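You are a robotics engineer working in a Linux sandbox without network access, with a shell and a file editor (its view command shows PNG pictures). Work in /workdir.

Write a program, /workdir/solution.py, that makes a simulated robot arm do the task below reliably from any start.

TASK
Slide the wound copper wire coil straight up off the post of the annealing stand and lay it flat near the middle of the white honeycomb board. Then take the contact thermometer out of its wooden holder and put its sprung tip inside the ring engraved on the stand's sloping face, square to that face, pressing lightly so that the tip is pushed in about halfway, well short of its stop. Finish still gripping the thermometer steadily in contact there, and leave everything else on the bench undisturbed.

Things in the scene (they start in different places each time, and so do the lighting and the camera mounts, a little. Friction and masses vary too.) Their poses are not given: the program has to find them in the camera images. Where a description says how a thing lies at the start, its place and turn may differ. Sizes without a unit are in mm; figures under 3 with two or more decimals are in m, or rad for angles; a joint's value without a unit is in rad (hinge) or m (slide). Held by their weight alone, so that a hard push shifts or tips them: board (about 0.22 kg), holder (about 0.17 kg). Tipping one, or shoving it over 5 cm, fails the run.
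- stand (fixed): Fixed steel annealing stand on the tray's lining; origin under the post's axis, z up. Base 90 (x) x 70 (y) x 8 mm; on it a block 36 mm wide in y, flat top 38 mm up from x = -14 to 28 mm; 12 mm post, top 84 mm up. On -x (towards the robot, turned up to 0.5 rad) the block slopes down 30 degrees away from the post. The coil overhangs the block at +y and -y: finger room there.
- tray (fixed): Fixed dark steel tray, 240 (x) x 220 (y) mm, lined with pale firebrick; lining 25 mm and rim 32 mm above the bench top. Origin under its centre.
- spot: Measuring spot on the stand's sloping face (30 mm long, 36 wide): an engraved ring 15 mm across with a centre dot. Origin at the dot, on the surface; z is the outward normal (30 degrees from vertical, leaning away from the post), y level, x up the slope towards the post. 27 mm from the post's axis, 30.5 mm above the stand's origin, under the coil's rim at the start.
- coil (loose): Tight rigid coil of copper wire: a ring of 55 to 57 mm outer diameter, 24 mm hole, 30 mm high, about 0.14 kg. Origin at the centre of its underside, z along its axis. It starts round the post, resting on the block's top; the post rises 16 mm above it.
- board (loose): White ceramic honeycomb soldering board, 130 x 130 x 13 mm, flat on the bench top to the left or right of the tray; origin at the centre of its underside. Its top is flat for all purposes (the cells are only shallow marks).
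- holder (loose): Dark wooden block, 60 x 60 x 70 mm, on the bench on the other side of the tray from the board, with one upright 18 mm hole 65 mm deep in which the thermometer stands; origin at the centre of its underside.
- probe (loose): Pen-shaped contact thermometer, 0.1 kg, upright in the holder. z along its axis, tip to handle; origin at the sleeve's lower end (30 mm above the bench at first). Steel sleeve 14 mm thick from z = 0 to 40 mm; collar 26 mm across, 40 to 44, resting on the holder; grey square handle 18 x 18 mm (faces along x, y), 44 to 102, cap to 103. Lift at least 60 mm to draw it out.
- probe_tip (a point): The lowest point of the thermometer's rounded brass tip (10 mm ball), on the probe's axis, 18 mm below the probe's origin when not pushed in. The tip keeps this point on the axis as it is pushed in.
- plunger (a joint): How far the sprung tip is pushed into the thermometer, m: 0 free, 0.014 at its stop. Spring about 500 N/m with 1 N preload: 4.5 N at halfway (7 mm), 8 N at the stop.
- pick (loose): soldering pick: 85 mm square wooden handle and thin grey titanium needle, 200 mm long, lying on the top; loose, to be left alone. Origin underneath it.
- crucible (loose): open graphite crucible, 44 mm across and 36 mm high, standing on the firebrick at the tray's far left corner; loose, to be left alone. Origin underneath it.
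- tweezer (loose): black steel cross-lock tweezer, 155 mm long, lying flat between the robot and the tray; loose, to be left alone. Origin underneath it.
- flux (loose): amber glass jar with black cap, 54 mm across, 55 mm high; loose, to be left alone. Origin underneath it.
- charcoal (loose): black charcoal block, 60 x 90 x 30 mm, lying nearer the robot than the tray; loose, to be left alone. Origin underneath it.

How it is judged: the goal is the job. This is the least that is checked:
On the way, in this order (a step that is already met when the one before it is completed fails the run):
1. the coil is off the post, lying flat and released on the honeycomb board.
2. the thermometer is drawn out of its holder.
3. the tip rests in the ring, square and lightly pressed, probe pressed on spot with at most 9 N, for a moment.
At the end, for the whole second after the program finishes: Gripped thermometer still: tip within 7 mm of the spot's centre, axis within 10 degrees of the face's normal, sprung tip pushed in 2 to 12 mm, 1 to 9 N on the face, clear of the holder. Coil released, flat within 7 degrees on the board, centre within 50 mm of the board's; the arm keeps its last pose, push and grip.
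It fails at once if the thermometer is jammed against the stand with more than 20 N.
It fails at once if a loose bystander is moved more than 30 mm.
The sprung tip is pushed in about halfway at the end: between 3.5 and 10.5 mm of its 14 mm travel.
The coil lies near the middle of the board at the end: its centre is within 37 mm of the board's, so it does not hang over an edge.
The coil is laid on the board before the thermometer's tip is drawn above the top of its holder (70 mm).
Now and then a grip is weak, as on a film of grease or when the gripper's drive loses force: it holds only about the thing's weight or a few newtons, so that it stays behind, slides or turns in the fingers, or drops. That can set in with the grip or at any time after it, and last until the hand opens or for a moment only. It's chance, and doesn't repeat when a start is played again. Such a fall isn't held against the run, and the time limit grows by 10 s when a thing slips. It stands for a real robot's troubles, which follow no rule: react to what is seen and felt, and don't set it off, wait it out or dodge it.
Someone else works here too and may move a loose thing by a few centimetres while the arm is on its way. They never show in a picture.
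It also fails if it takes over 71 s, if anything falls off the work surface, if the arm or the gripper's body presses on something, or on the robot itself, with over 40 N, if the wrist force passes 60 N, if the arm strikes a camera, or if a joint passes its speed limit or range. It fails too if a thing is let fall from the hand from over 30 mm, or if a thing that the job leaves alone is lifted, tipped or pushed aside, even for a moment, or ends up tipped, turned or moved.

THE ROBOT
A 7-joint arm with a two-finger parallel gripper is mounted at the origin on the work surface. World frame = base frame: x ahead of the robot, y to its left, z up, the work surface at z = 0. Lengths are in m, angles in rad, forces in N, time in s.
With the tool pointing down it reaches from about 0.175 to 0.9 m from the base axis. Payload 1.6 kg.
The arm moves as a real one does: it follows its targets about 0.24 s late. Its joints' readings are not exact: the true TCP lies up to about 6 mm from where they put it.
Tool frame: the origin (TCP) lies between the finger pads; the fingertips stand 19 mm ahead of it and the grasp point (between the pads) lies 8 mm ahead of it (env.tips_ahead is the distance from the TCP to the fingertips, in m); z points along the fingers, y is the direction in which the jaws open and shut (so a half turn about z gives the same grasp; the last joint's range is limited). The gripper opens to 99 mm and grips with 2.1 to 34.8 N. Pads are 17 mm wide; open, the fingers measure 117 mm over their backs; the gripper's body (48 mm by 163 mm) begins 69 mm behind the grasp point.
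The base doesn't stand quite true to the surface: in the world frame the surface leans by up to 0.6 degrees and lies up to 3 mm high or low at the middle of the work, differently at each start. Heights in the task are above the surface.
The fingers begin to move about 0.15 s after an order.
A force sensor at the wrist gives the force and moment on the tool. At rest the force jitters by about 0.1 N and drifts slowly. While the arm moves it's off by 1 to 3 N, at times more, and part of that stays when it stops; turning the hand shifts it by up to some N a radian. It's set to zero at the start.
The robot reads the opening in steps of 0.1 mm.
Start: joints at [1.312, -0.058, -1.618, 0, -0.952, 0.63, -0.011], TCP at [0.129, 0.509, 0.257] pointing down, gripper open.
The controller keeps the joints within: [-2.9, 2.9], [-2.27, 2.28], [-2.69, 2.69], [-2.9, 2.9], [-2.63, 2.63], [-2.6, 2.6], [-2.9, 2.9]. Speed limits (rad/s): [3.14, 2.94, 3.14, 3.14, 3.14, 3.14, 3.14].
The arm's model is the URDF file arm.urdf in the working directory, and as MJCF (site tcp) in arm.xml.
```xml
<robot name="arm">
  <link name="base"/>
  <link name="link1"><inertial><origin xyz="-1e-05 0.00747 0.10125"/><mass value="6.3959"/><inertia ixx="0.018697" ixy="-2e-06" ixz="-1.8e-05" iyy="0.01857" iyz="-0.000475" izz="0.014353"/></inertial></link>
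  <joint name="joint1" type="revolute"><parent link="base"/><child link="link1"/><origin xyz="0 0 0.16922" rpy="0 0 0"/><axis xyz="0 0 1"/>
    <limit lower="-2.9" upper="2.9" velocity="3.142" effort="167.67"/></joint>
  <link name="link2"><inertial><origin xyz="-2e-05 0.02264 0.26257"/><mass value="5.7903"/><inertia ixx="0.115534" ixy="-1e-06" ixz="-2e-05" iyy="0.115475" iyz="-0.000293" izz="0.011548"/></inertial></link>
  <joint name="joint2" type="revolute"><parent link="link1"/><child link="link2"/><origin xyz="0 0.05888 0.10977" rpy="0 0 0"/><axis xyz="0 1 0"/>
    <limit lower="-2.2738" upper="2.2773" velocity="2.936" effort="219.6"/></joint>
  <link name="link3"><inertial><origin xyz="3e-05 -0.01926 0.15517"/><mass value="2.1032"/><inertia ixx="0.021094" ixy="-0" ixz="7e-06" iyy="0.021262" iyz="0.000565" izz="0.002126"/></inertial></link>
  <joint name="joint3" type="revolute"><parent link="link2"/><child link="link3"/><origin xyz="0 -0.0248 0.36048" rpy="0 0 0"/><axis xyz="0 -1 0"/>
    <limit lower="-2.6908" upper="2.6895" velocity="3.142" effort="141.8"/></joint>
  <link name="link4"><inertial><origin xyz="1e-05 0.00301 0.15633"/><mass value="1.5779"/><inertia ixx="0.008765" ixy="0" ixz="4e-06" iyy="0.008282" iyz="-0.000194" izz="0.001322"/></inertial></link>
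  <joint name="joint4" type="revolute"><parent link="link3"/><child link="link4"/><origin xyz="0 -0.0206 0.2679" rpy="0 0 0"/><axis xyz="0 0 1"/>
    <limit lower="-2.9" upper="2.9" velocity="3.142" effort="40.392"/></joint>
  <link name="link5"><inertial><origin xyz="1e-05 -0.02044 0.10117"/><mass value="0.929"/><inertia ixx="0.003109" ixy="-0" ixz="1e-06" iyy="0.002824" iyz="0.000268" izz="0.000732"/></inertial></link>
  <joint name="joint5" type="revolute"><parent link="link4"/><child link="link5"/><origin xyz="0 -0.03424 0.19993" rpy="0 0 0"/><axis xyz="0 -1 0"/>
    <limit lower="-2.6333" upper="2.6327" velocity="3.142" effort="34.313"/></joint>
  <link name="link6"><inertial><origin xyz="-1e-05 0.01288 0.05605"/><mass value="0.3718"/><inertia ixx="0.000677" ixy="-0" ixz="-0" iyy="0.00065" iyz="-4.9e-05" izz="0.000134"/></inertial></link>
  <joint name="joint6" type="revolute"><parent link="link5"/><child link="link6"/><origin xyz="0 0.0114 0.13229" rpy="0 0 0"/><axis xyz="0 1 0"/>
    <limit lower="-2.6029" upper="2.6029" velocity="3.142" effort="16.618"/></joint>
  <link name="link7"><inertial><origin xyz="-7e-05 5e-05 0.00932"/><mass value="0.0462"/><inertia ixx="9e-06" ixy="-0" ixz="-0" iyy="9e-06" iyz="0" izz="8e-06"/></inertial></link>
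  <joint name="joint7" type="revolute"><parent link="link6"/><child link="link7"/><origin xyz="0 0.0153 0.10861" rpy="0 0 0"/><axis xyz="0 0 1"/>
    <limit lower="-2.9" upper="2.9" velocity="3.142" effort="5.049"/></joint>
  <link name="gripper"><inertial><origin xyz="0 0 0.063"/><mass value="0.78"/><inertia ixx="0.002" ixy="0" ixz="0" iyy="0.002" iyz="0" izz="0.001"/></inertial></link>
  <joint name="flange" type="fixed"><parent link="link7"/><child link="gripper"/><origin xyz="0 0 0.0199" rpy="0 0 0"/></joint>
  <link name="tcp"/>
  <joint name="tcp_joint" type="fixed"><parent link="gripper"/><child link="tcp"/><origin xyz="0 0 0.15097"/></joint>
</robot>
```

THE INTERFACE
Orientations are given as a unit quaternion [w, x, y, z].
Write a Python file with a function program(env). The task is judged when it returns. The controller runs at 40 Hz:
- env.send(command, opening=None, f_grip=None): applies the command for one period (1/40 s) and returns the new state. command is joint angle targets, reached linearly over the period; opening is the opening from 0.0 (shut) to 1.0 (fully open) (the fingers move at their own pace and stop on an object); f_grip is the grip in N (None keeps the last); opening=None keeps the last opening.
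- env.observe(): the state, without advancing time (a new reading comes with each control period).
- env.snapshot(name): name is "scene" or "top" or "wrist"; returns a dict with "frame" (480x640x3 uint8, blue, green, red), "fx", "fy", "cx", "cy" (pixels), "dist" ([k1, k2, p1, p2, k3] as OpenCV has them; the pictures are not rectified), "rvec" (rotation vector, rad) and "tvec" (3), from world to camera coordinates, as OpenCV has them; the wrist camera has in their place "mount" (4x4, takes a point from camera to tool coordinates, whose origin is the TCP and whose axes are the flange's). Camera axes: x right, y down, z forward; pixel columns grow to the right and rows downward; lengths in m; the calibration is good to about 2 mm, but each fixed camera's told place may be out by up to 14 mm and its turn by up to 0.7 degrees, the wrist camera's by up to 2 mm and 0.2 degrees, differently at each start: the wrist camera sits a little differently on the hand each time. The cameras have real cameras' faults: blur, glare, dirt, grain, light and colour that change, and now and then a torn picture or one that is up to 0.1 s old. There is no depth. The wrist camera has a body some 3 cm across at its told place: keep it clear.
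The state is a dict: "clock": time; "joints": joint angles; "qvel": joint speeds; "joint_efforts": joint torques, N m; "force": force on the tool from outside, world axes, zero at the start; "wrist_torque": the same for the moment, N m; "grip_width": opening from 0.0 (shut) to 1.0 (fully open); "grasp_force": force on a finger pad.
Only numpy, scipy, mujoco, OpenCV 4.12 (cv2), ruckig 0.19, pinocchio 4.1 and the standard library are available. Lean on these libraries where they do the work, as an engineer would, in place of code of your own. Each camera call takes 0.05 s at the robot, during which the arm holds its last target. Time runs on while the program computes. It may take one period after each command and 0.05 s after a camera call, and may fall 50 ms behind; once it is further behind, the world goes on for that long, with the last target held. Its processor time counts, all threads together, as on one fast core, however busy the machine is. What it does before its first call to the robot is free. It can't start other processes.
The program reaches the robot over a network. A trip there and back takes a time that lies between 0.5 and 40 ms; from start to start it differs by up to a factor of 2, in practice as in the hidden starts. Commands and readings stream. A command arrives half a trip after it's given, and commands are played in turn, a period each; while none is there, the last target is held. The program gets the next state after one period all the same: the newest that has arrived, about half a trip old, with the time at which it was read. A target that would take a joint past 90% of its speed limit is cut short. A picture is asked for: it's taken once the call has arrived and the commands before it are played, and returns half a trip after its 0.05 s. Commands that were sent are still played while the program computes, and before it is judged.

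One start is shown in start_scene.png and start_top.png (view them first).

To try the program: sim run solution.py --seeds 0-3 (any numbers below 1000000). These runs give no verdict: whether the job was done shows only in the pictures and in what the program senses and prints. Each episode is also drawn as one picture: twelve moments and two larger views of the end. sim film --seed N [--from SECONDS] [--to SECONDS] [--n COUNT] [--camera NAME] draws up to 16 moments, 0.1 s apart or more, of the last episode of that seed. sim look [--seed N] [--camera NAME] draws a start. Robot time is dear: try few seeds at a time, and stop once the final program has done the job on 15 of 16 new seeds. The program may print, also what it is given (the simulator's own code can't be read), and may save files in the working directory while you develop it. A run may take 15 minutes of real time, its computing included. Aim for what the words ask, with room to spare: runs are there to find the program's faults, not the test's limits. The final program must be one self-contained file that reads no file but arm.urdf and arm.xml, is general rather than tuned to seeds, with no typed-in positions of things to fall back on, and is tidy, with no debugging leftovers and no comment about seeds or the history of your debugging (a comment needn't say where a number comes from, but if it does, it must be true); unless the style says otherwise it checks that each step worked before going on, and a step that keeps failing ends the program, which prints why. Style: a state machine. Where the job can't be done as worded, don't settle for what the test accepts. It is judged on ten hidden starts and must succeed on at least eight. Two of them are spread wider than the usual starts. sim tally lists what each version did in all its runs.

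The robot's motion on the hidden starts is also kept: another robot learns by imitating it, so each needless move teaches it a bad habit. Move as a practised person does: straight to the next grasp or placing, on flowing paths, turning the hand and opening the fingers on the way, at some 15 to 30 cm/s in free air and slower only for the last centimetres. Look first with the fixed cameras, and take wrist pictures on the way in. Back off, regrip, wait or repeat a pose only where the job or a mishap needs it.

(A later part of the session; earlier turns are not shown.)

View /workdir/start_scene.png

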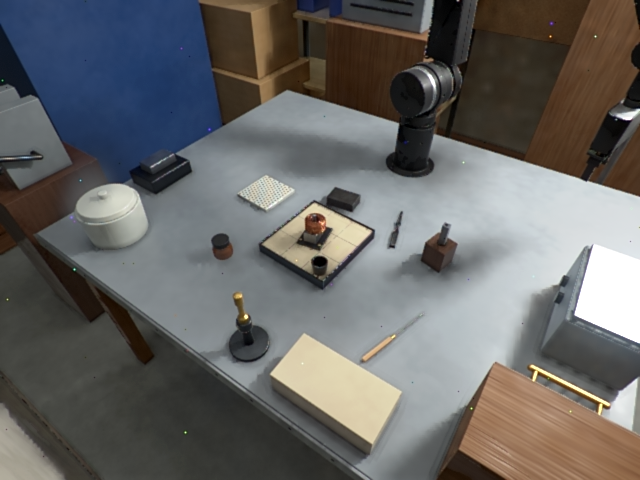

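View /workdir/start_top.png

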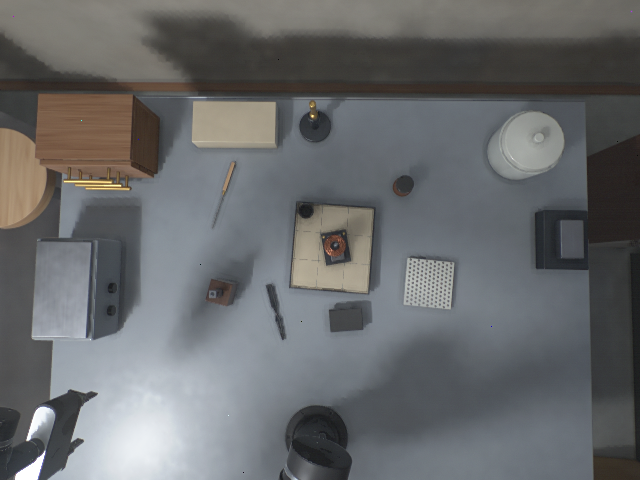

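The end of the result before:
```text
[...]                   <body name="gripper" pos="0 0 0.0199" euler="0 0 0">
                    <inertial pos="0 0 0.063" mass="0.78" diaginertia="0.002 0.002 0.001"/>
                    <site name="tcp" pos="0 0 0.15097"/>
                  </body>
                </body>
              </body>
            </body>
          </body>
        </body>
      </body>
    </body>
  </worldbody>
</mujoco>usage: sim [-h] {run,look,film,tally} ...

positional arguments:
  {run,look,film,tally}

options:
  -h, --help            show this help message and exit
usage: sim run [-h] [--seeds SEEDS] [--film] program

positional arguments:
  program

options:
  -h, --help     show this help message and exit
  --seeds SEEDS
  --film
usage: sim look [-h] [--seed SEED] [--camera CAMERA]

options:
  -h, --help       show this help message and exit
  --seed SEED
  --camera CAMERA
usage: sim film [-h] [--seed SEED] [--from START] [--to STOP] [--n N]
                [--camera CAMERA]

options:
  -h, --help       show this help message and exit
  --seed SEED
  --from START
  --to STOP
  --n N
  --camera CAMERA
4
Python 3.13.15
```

```bash
cd /workdir; mkdir -p dev data; cat > dev/peek.py <<'E'
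import numpy as np, pickle, time, os
def program(env):
    s=env.observe()
    d={n:env.snapshot(n) for n in ("top","scene","wrist")}
    d['state']=s
    np.set_printoptions(precision=4,suppress=True)
    for n in ("top","scene","wrist"):
        print(n,{k:v for k,v in d[n].items() if k!='frame'})
    print(s, env.tips_ahead, [a for a in dir(env) if not a.startswith('_')])
    k=len(os.listdir('data'))
    pickle.dump(d,open(f'data/peek{k}.pkl','wb'))
E
sim run dev/peek.py --seeds 0-1; ls data pics; sim look --seed 2; sim look --seed 2 --camera wrist
```

```text
seed 0: ran (1.56 s)
  peaks (forces smoothed over 0.04 s; joint_speed as a share of its limit): {'wrist_N': 0.02, 'joint_speed': 0.0}
  printed:
    top {'fx': 428.95, 'fy': 428.95, 'cx': 320.86, 'cy': 239.125, 'dist': array([0., 0., 0., 0., 0.]), 'rvec': array([ 2.1696, -2.1984,  0.0726]), 'tvec': array([-0.0163,  0.5645,  1.174 ])}
    scene {'fx': 392.82, 'fy': 392.22, 'cx': 321.86, 'cy': 243.25, 'dist': array([-0.0536,  0.0599,  0.0004,  0.0013, -0.0205]), 'rvec': array([ 1.2042,  2.3125, -0.9371]), 'tvec': array([ 0.3102, -0.2607,  1.4002])}
    wrist {'fx': 392.96, 'fy': 391.87, 'cx': 312.03, 'cy': 242.01, 'dist': array([-0.0515,  0.0546, -0.0006,  0.0004, -0.0178]), 'mount': array([[ 0.0006,  0.9539,  0.3001, -0.081 ],
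           [-1.    ,  0.0005,  0.0003, -0.0079],
           [ 0.0001, -0.3001,  0.9539, -0.1316],
           [ 0.    ,  0.    ,  0.    ,  1.    ]])}
    {'clock': 0.0, 'joints': array([ 1.3117, -0.0572, -1.6184,  0.0001, -0.9519,  0.6297, -0.0112]), 'qvel': array([-0.0016, -0.0005, -0.0014,  0.0007,  0.0007,  0.0014, -0.0001]), 'joint_efforts': array([ -0.0108, -19.1067,  21.0642,  -0.5251,   1.4629,   0.0096,
             0.0056]), 'force': array([0., 0., 0.]), 'wrist_torque': array([-0.0014, -0.0009, -0.0021]), 'grasp_force': 0.0, 'grip_width': 1.0002421307506053} 0.019 ['MotionError', 'observe', 'send', 'snapshot', 'tips_ahead']
seed 1: ran (1.54 s)
  peaks (forces smoothed over 0.04 s; joint_speed as a share of its limit): {'wrist_N': 0.04, 'joint_speed': 0.0}
  printed:
    top {'fx': 428.95, 'fy': 428.95, 'cx': 320.86, 'cy': 239.125, 'dist': array([0., 0., 0., 0., 0.]), 'rvec': array([ 2.1594, -2.2034,  0.0724]), 'tvec': array([0.0112, 0.5505, 1.1864])}
    scene {'fx': 392.82, 'fy': 392.22, 'cx': 321.86, 'cy': 243.25, 'dist': array([-0.0536,  0.0599,  0.0004,  0.0013, -0.0205]), 'rvec': array([ 1.2352,  2.2736, -0.9493]), 'tvec': array([ 0.2957, -0.2859,  1.3731])}
    wrist {'fx': 392.96, 'fy': 391.87, 'cx': 312.03, 'cy': 242.01, 'dist': array([-0.0515,  0.0546, -0.0006,  0.0004, -0.0178]), 'mount': array([[ 0.0006,  0.9539,  0.3001, -0.081 ],
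           [-1.    ,  0.0005,  0.0003, -0.0079],
           [ 0.0001, -0.3001,  0.9539, -0.1316],
           [ 0.    ,  0.    ,  0.    ,  1.    ]])}
    {'clock': 0.0, 'joints': array([ 1.3117, -0.0572, -1.6185,  0.    , -0.9519,  0.6298, -0.0113]), 'qvel': array([-0.0013, -0.0001,  0.002 ,  0.0017,  0.0005,  0.0006,  0.0008]), 'joint_efforts': array([ -0.1713, -18.8451,  21.0944,  -0.5419,   1.4983,  -0.0027,
             0.0054]), 'force': array([0., 0., 0.]), 'wrist_torque': array([ 0.002 , -0.0047,  0.0014]), 'grasp_force': 0.0, 'grip_width': 1.0002421307506053} 0.019 ['MotionError', 'observe', 'send', 'snapshot', 'tips_ahead']
2 run
data:
peek0.pkl
peek1.pkl

pics:
picture: /workdir/pics/look_1.png
picture: /workdir/pics/look_2.png
```

View /workdir/pics/look_1.png

View /workdir/pics/look_2.png

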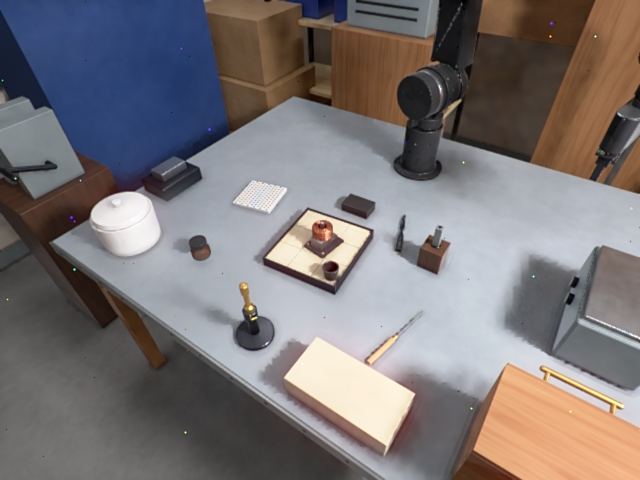

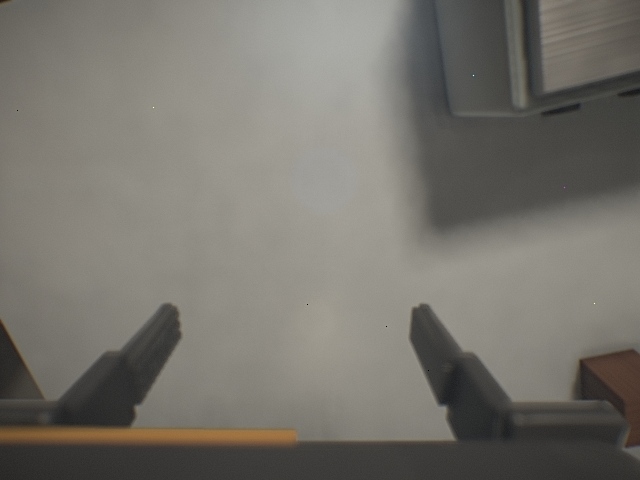

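```bash
cd /workdir; sed -i '/print/d; /for n in ("top","scene","wrist"):$/d' dev/peek.py; cat dev/peek.py; sim run dev/peek.py --seeds 2-15 | grep -c ran; cat > dev/mont.py <<'E'
import pickle,cv2,numpy as np
def rect(s,z=0.03,res=0.002):
    xs=np.arange(0.80,0.15,-res); ys=np.arange(0.48,-0.48,-res)
    X,Y=np.meshgrid(xs,ys,indexing='ij')
    P=np.stack([X,Y,np.full_like(X,z)],-1).reshape(-1,3)
    K=np.array([[s['fx'],0,s['cx']],[0,s['fy'],s['cy']],[0,0,1]])
    uv=cv2.projectPoints(P,s['rvec'],s['tvec'],K,s['dist'])[0].reshape(*X.shape,2).astype(np.float32)
    return cv2.remap(s['frame'],uv[...,0],uv[...,1],cv2.INTER_CUBIC)
for cam in('top','scene'):
    ims=[rect(pickle.load(open(f'data/peek{k}.pkl','rb'))[cam]) for k in range(16)]
    cv2.imwrite(f'pics/m_{cam}.png',np.vstack([np.hstack(ims[i:i+4]) for i in range(0,16,4)]))
for k in range(16):
    d=pickle.load(open(f'data/peek{k}.pkl','rb'))
    print([(-cv2.Rodrigues(d[c]['rvec'])[0].T@d[c]['tvec']).round(3) for c in('top','scene')], d['state']['joints'].round(2))
import mujoco
m=mujoco.MjModel.from_xml_path('arm.xml');dd=mujoco.MjData(m);dd.qpos[:]=d['state']['joints'];mujoco.mj_forward(m,dd);print(dd.site_xpos,dd.site_xmat.reshape(3,3).round(3))
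E
python dev/mont.py
```

View /workdir/pics/m_top.png

```text
import numpy as np, pickle, time, os
def program(env):
    s=env.observe()
    d={n:env.snapshot(n) for n in ("top","scene","wrist")}
    d['state']=s
    k=len(os.listdir('data'))
    pickle.dump(d,open(f'data/peek{k}.pkl','wb'))
14
[array([ 0.463, -0.006,  1.223]), array([1.16 , 0.381, 0.75 ])] [ 1.31 -0.06 -1.62  0.   -0.95  0.63 -0.01]
[array([ 0.481, -0.027,  1.21 ]), array([1.148, 0.395, 0.806])] [ 1.31 -0.06 -1.62  0.   -0.95  0.63 -0.01]
[array([ 0.469, -0.003,  1.236]), array([1.163, 0.407, 0.783])] [ 1.31 -0.06 -1.62  0.   -0.95  0.63 -0.01]
[array([ 0.463, -0.019,  1.226]), array([1.168, 0.423, 0.786])] [ 1.31 -0.06 -1.62  0.   -0.95  0.63 -0.01]
[array([ 0.467, -0.008,  1.212]), array([1.158, 0.386, 0.786])] [ 1.31 -0.06 -1.62  0.   -0.95  0.63 -0.01]
[array([ 0.471, -0.014,  1.233]), array([1.159, 0.397, 0.786])] [ 1.31 -0.06 -1.62  0.   -0.95  0.63 -0.01]
[array([ 0.5  , -0.024,  1.223]), array([1.157, 0.399, 0.792])] [ 1.31 -0.06 -1.62  0.   -0.95  0.63 -0.01]
[array([ 0.442, -0.031,  1.209]), array([1.136, 0.383, 0.765])] [ 1.31 -0.06 -1.62 -0.   -0.95  0.63 -0.01]
[array([ 0.493, -0.004,  1.225]), array([1.188, 0.405, 0.754])] [ 1.31 -0.06 -1.62  0.   -0.95  0.63 -0.01]
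[array([ 0.481, -0.002,  1.231]), array([1.156, 0.414, 0.764])] [ 1.31 -0.06 -1.62  0.   -0.95  0.63 -0.01]
[array([ 0.503, -0.029,  1.236]), array([1.156, 0.409, 0.782])] [ 1.31 -0.06 -1.62  0.   -0.95  0.63 -0.01]
[array([ 0.499, -0.013,  1.236]), array([1.173, 0.405, 0.784])] [ 1.31 -0.06 -1.62  0.   -0.95  0.63 -0.01]
[array([ 0.455, -0.014,  1.233]), array([1.138, 0.421, 0.779])] [ 1.31 -0.06 -1.62 -0.   -0.95  0.63 -0.01]
[array([0.465, 0.004, 1.217]), array([1.148, 0.416, 0.793])] [ 1.31 -0.06 -1.62  0.   -0.95  0.63 -0.01]
[array([4.820e-01, 1.000e-03, 1.224e+00]), array([1.161, 0.399, 0.777])] [ 1.31 -0.06 -1.62  0.   -0.95  0.63 -0.01]
[array([ 0.467, -0.016,  1.231]), array([1.146, 0.371, 0.766])] [ 1.31 -0.06 -1.62  0.   -0.95  0.63 -0.01]
[[0.12871848 0.50885845 0.25743927]] [[-0.245 -0.969 -0.   ]
 [-0.969  0.245 -0.   ]
 [ 0.     0.    -1.   ]]
```

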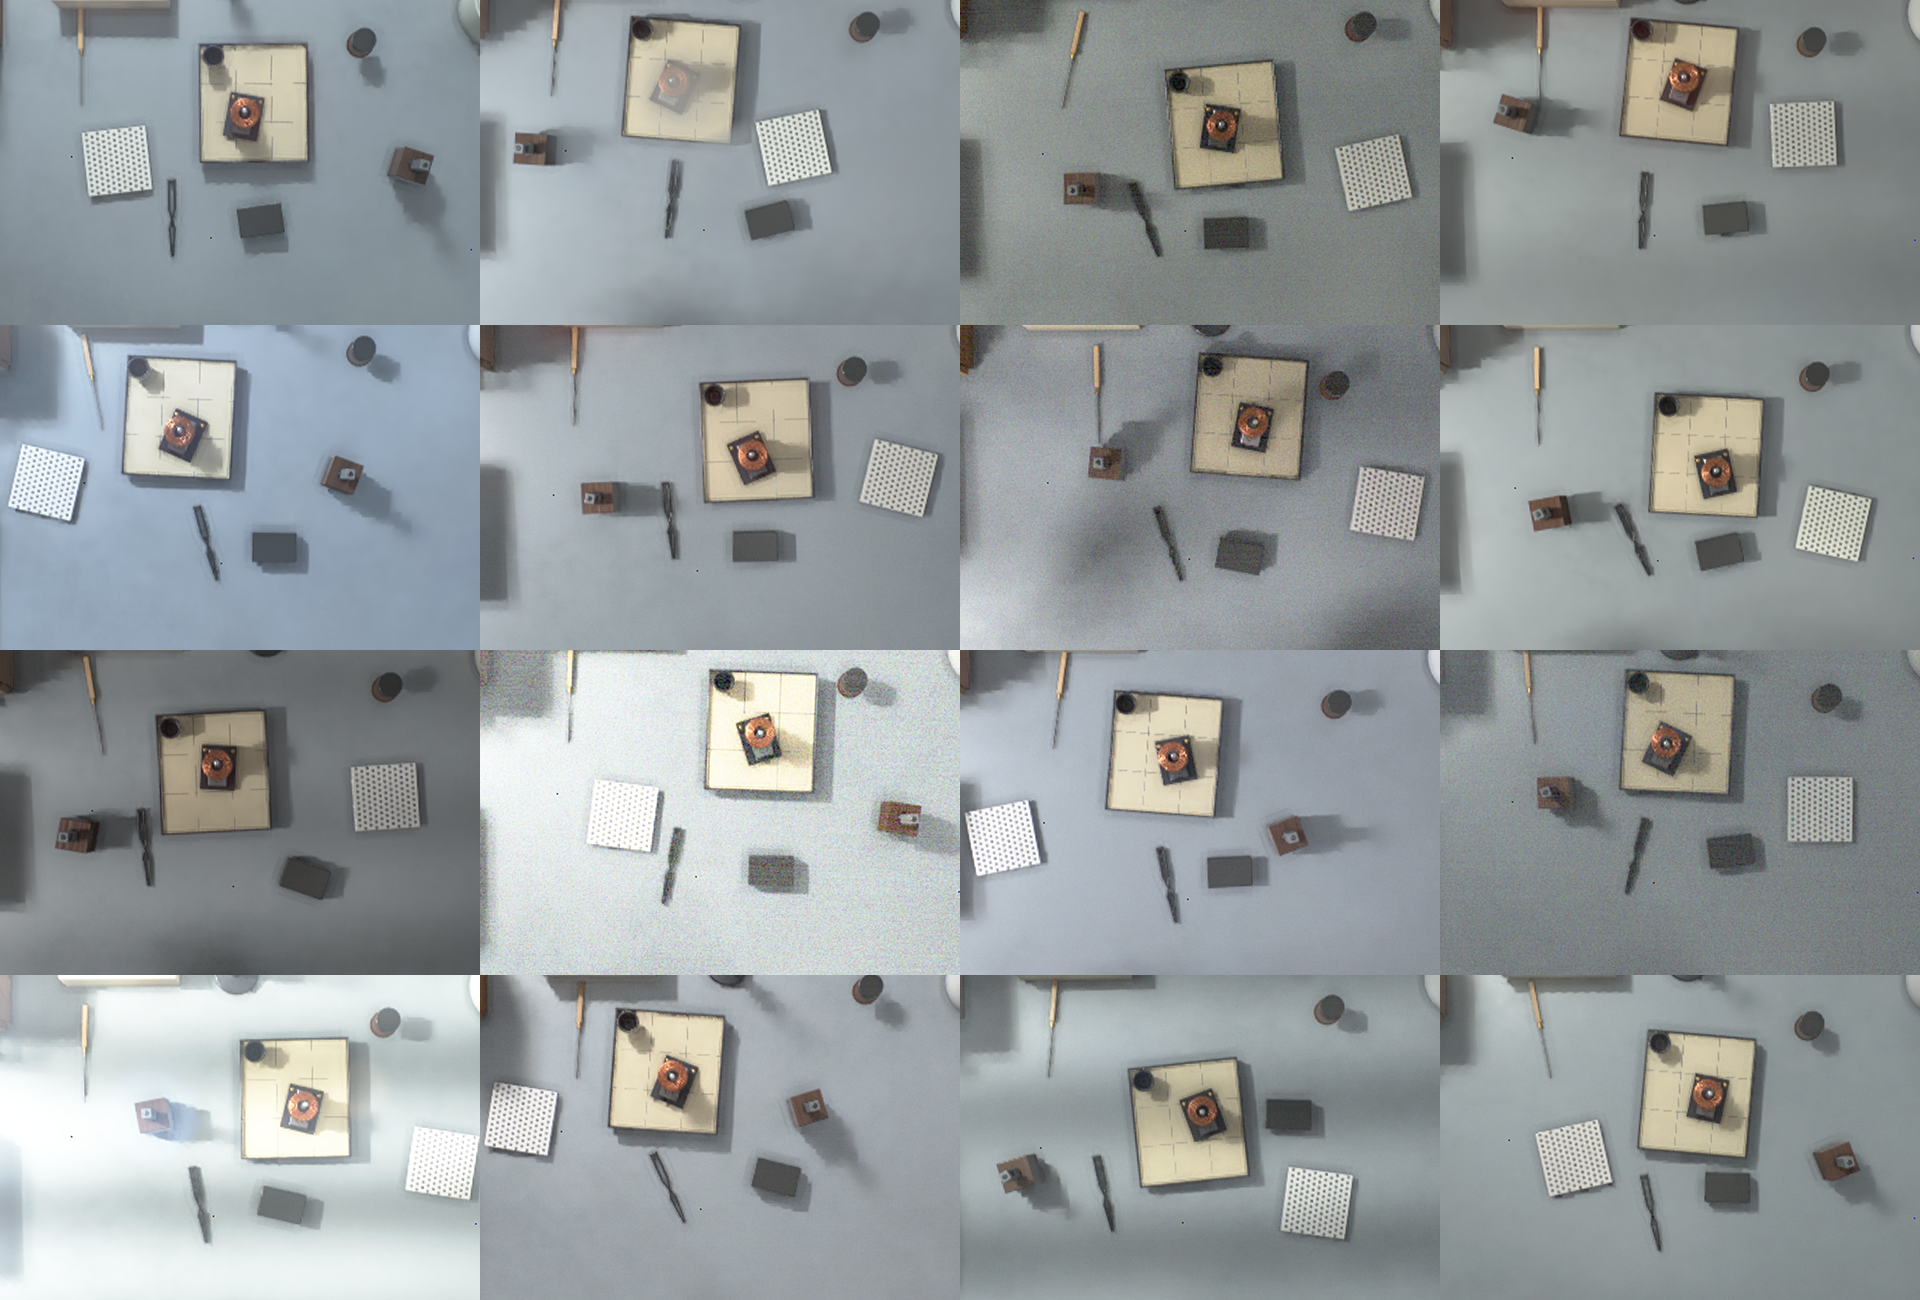

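```bash
cd /workdir; cat > dev/feat.py <<'E'
import pickle,cv2,numpy as np
def rect(s,z=0.03,res=0.003):
    xs=np.arange(0.85,0.15,-res); ys=np.arange(0.6,-0.6,-res)
    X,Y=np.meshgrid(xs,ys,indexing='ij')
    P=np.stack([X,Y,np.full_like(X,z)],-1).reshape(-1,3)
    K=np.array([[s['fx'],0,s['cx']],[0,s['fy'],s['cy']],[0,0,1]])
    uv=cv2.projectPoints(P,s['rvec'],s['tvec'],K,s['dist'])[0].reshape(*X.shape,2).astype(np.float32)
    return cv2.remap(s['frame'],uv[...,0],uv[...,1],cv2.INTER_CUBIC)
A=[];B=[]
for k in range(16):
    im=rect(pickle.load(open(f'data/peek{k}.pkl','rb'))['top']).astype(np.float32)
    g=cv2.GaussianBlur(im,(0,0),1.2)
    red=(g[...,2]-g[...,1])/(g.mean(2)+25)
    A.append(np.clip((red-np.median(red))*500+30,0,255).astype(np.uint8))
    L=im.mean(2); d=cv2.GaussianBlur(L,(0,0),0.6)-cv2.GaussianBlur(L,(0,0),1.5)
    e=cv2.medianBlur(np.clip(np.abs(d)*20,0,255).astype(np.uint8),15)
    B.append(np.clip(e*255./e.max(),0,255).astype(np.uint8))
m=lambda ims:np.vstack([np.hstack(ims[i:i+4]) for i in range(0,16,4)])
cv2.imwrite('pics/f.png',np.vstack([m(A),m(B)]))
E
python dev/feat.py
```

View /workdir/pics/f.png

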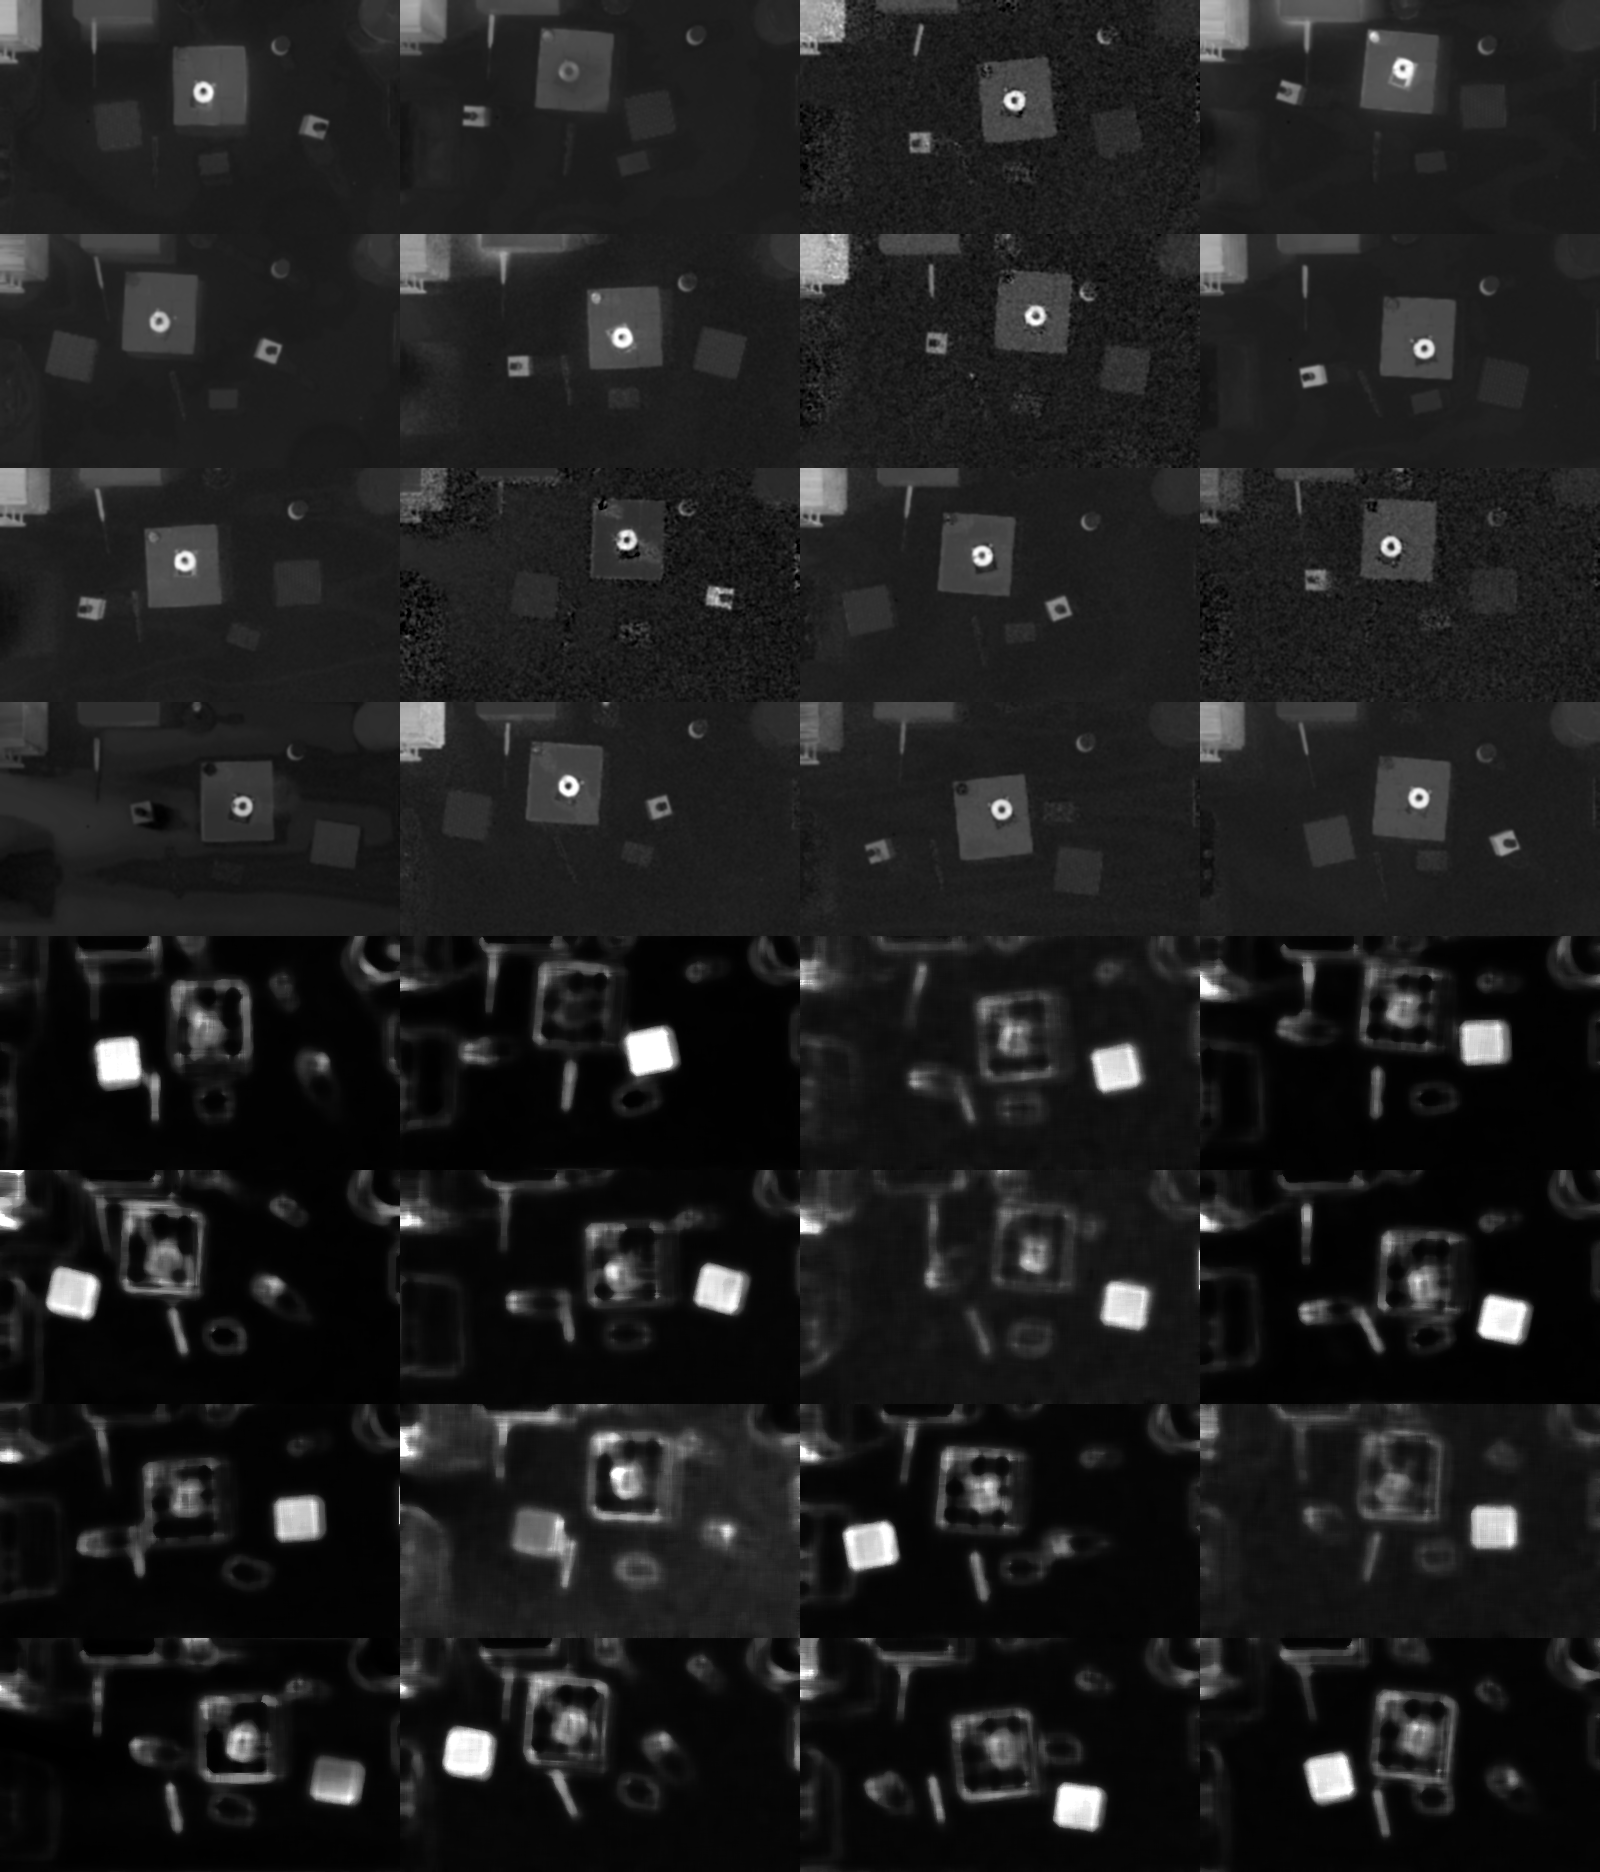

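```bash
cd /workdir; cat > dev/explore.py <<'E'
import numpy as np, pickle, os, cv2, mujoco, ruckig
from scipy.spatial.transform import Rotation as Rot
DT=0.025
M=mujoco.MjModel.from_xml_path('arm.xml');D=mujoco.MjData(M)
def fk(q):
    D.qpos[:]=q;mujoco.mj_kinematics(M,D);return D.site_xpos[0].copy(),D.site_xmat[0].reshape(3,3).copy()
def rot(yaw,tilt): return Rot.from_euler('ZY',[yaw,np.pi-tilt]).as_matrix()
def ik(q,p,R,rest):
    q=q.copy();J=np.zeros((6,7))
    for i in range(3):
        pp,RR=fk(q);mujoco.mj_comPos(M,D);mujoco.mj_jacSite(M,D,J[:3],J[3:],0)
        e=np.r_[p-pp,Rot.from_matrix(R@RR.T).as_rotvec()]
        Ji=J.T@np.linalg.inv(J@J.T+1e-6*np.eye(6));q+=Ji@e
        if i==0:q+=(np.eye(7)-Ji@J)@((rest-q)*np.array([0,0,0,1,1,1,0])*0.02)
    return q
def rect(s,z,res=0.003):
    xs=np.arange(0.72,0.2,-res); ys=np.arange(0.5,-0.5,-res)
    X,Y=np.meshgrid(xs,ys,indexing='ij')
    P=np.stack([X,Y,np.full_like(X,z)],-1)
    K=np.array([[s['fx'],0,s['cx']],[0,s['fy'],s['cy']],[0,0,1]])
    uv=cv2.projectPoints(P.reshape(-1,3),s['rvec'],s['tvec'],K,s['dist'])[0].reshape(*X.shape,2).astype(np.float32)
    return cv2.remap(s['frame'],uv[...,0],uv[...,1],cv2.INTER_CUBIC).astype(np.float32),P
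def find(s):
    im,P=rect(s,0.085);g=cv2.GaussianBlur(im,(0,0),1.2);red=(g[...,2]-g[...,1])/(g.mean(2)+25)
    b=cv2.blur(red,(17,17));am=lambda a:P[np.unravel_index(a.argmax(),a.shape)]
    coil=am(b*(np.abs(P[...,1])<.13))
    im,P2=rect(s,0.013);L=im.mean(2);d=np.abs(cv2.GaussianBlur(L,(0,0),0.6)-cv2.GaussianBlur(L,(0,0),1.5))
    e=cv2.blur(d,(41,41))*(np.abs(P[...,1]-coil[1])>.17)
    board=P2[np.unravel_index(e.argmax(),e.shape)]
    holder=am(b*((P[...,1]-coil[1])*np.sign(board[1])<-.15)*(P[...,0]<.6))
    return coil,board,holder
def program(env):
    s=env.observe();q=s['joints'].copy();rest=q.copy();log=[];pics=[]
    def snap(n,tag):
        t0=env.observe()['clock'];f=env.snapshot(n);st=env.observe();pics.append((tag,n,f,t0,st));return f
    top=snap('top','start');snap('scene','start')
    coil,board,holder=find(top);print(coil,board,holder)
    p,R=fk(q);x=np.r_[p,np.arctan2(-R[1,0],-R[0,0]),0]
    def go(t,T,tag,shots=(),op=None):
        nonlocal x,q
        n=int(T/DT);x0=x.copy();t=np.array(t,float)
        for i in range(1,n+21):
            u=min(1,i/n);x=x0+(t-x0)*(10*u**3-15*u**4+6*u**5)
            q=ik(q,x[:3],rot(*x[3:]),rest);s=env.send(q,op);log.append((x.copy(),q.copy(),s))
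            if i in shots:snap('wrist',tag+'_mv')
        snap('wrist',tag)
    go([*coil[:2],.22,0,0],3,'coil22',(100,110,120))
    go([*coil[:2],.15,0,0],1,'coil15',(20,))
    go([coil[0]-.1,coil[1],.2,0,.52],1.2,'tilt')
    go([*board[:2],.18,0,0],2,'board')
    go([*holder[:2],.25,0,0],3,'hold25',op=.5)
    go([*holder[:2],.175,0,0],1,'hold17')
    k=len([f for f in os.listdir('data') if f.startswith('ex')])
    pickle.dump((log,pics),open(f'data/ex{k}.pkl','wb'))
E
sim run dev/explore.py --seeds 0-2; cat > dev/v.py <<'E'
import pickle,cv2,numpy as np,sys
for k in range(3):
    log,pics=pickle.load(open(f'data/ex{k}.pkl','rb'))
    ims=[p[2]['frame'] for p in pics if p[1]=='wrist']
    print([(p[0],round(p[3],3),round(p[4]['clock'],3)) for p in pics])
    ims=ims[1:]
    cv2.imwrite(f'pics/w{k}.png',np.vstack([np.hstack(ims[i:i+3]) for i in range(0,9,3)]))
E
python dev/v.py
```

View /workdir/pics/w0.png

View /workdir/pics/w2.png

```text
seed 0: ran (16.51 s)
  peaks (forces smoothed over 0.04 s; joint_speed as a share of its limit): {'wrist_N': 0.64, 'joint_speed': 0.35}
  printed:
    [0.633 0.092 0.085] [ 0.507 -0.154  0.013] [0.501 0.356 0.085]
seed 1: ran (16.54 s, 0.07 s of it while the program computed)
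  peaks (forces smoothed over 0.04 s; joint_speed as a share of its limit): {'wrist_N': 0.66, 'joint_speed': 0.39}
  printed:
    [ 0.57  -0.01   0.085] [0.474 0.245 0.013] [ 0.471 -0.319  0.085]
seed 2: ran (16.61 s)
  peaks (forces smoothed over 0.04 s; joint_speed as a share of its limit): {'wrist_N': 0.68, 'joint_speed': 0.41}; upsets: ['board was moved 19 mm at 9.0 s']
  printed:
    [ 0.546 -0.04   0.085] [ 0.456 -0.358  0.013] [0.426 0.23  0.085]
seed 0 drawn, picture: /workdir/pics/film_19_0.png
seed 1 drawn, picture: /workdir/pics/film_19_1.png
seed 2 drawn, picture: /workdir/pics/film_19_2.png
3 run
[('start', 0.0, 0.075), ('start', 0.075, 0.167), ('coil22_mv', 2.667, 2.758), ('coil22_mv', 3.008, 3.1), ('coil22_mv', 3.35, 3.442), ('coil22', 3.942, 4.042), ('coil15_mv', 4.542, 4.642), ('coil15', 5.642, 5.733), ('tilt', 7.408, 7.5), ('board', 10.0, 10.092), ('hold25', 13.592, 13.692), ('hold17', 15.192, 15.292)]
[('start', 0.0, 0.067), ('start', 0.067, 0.158), ('coil22_mv', 2.658, 2.742), ('coil22_mv', 2.992, 3.075), ('coil22_mv', 3.325, 3.408), ('coil22', 3.908, 4.0), ('coil15_mv', 4.5, 4.583), ('coil15', 5.583, 5.667), ('tilt', 7.342, 7.433), ('board', 9.933, 10.017), ('hold25', 13.517, 13.6), ('hold17', 15.1, 15.192)]
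[('start', 0.0, 0.067), ('start', 0.067, 0.15), ('coil22_mv', 2.717, 2.8), ('coil22_mv', 3.05, 3.133), ('coil22_mv', 3.383, 3.467), ('coil22', 3.967, 4.05), ('coil15_mv', 4.55, 4.633), ('coil15', 5.633, 5.717), ('tilt', 7.392, 7.475), ('board', 9.975, 10.058), ('hold25', 13.558, 13.642), ('hold17', 15.142, 15.225)]
```

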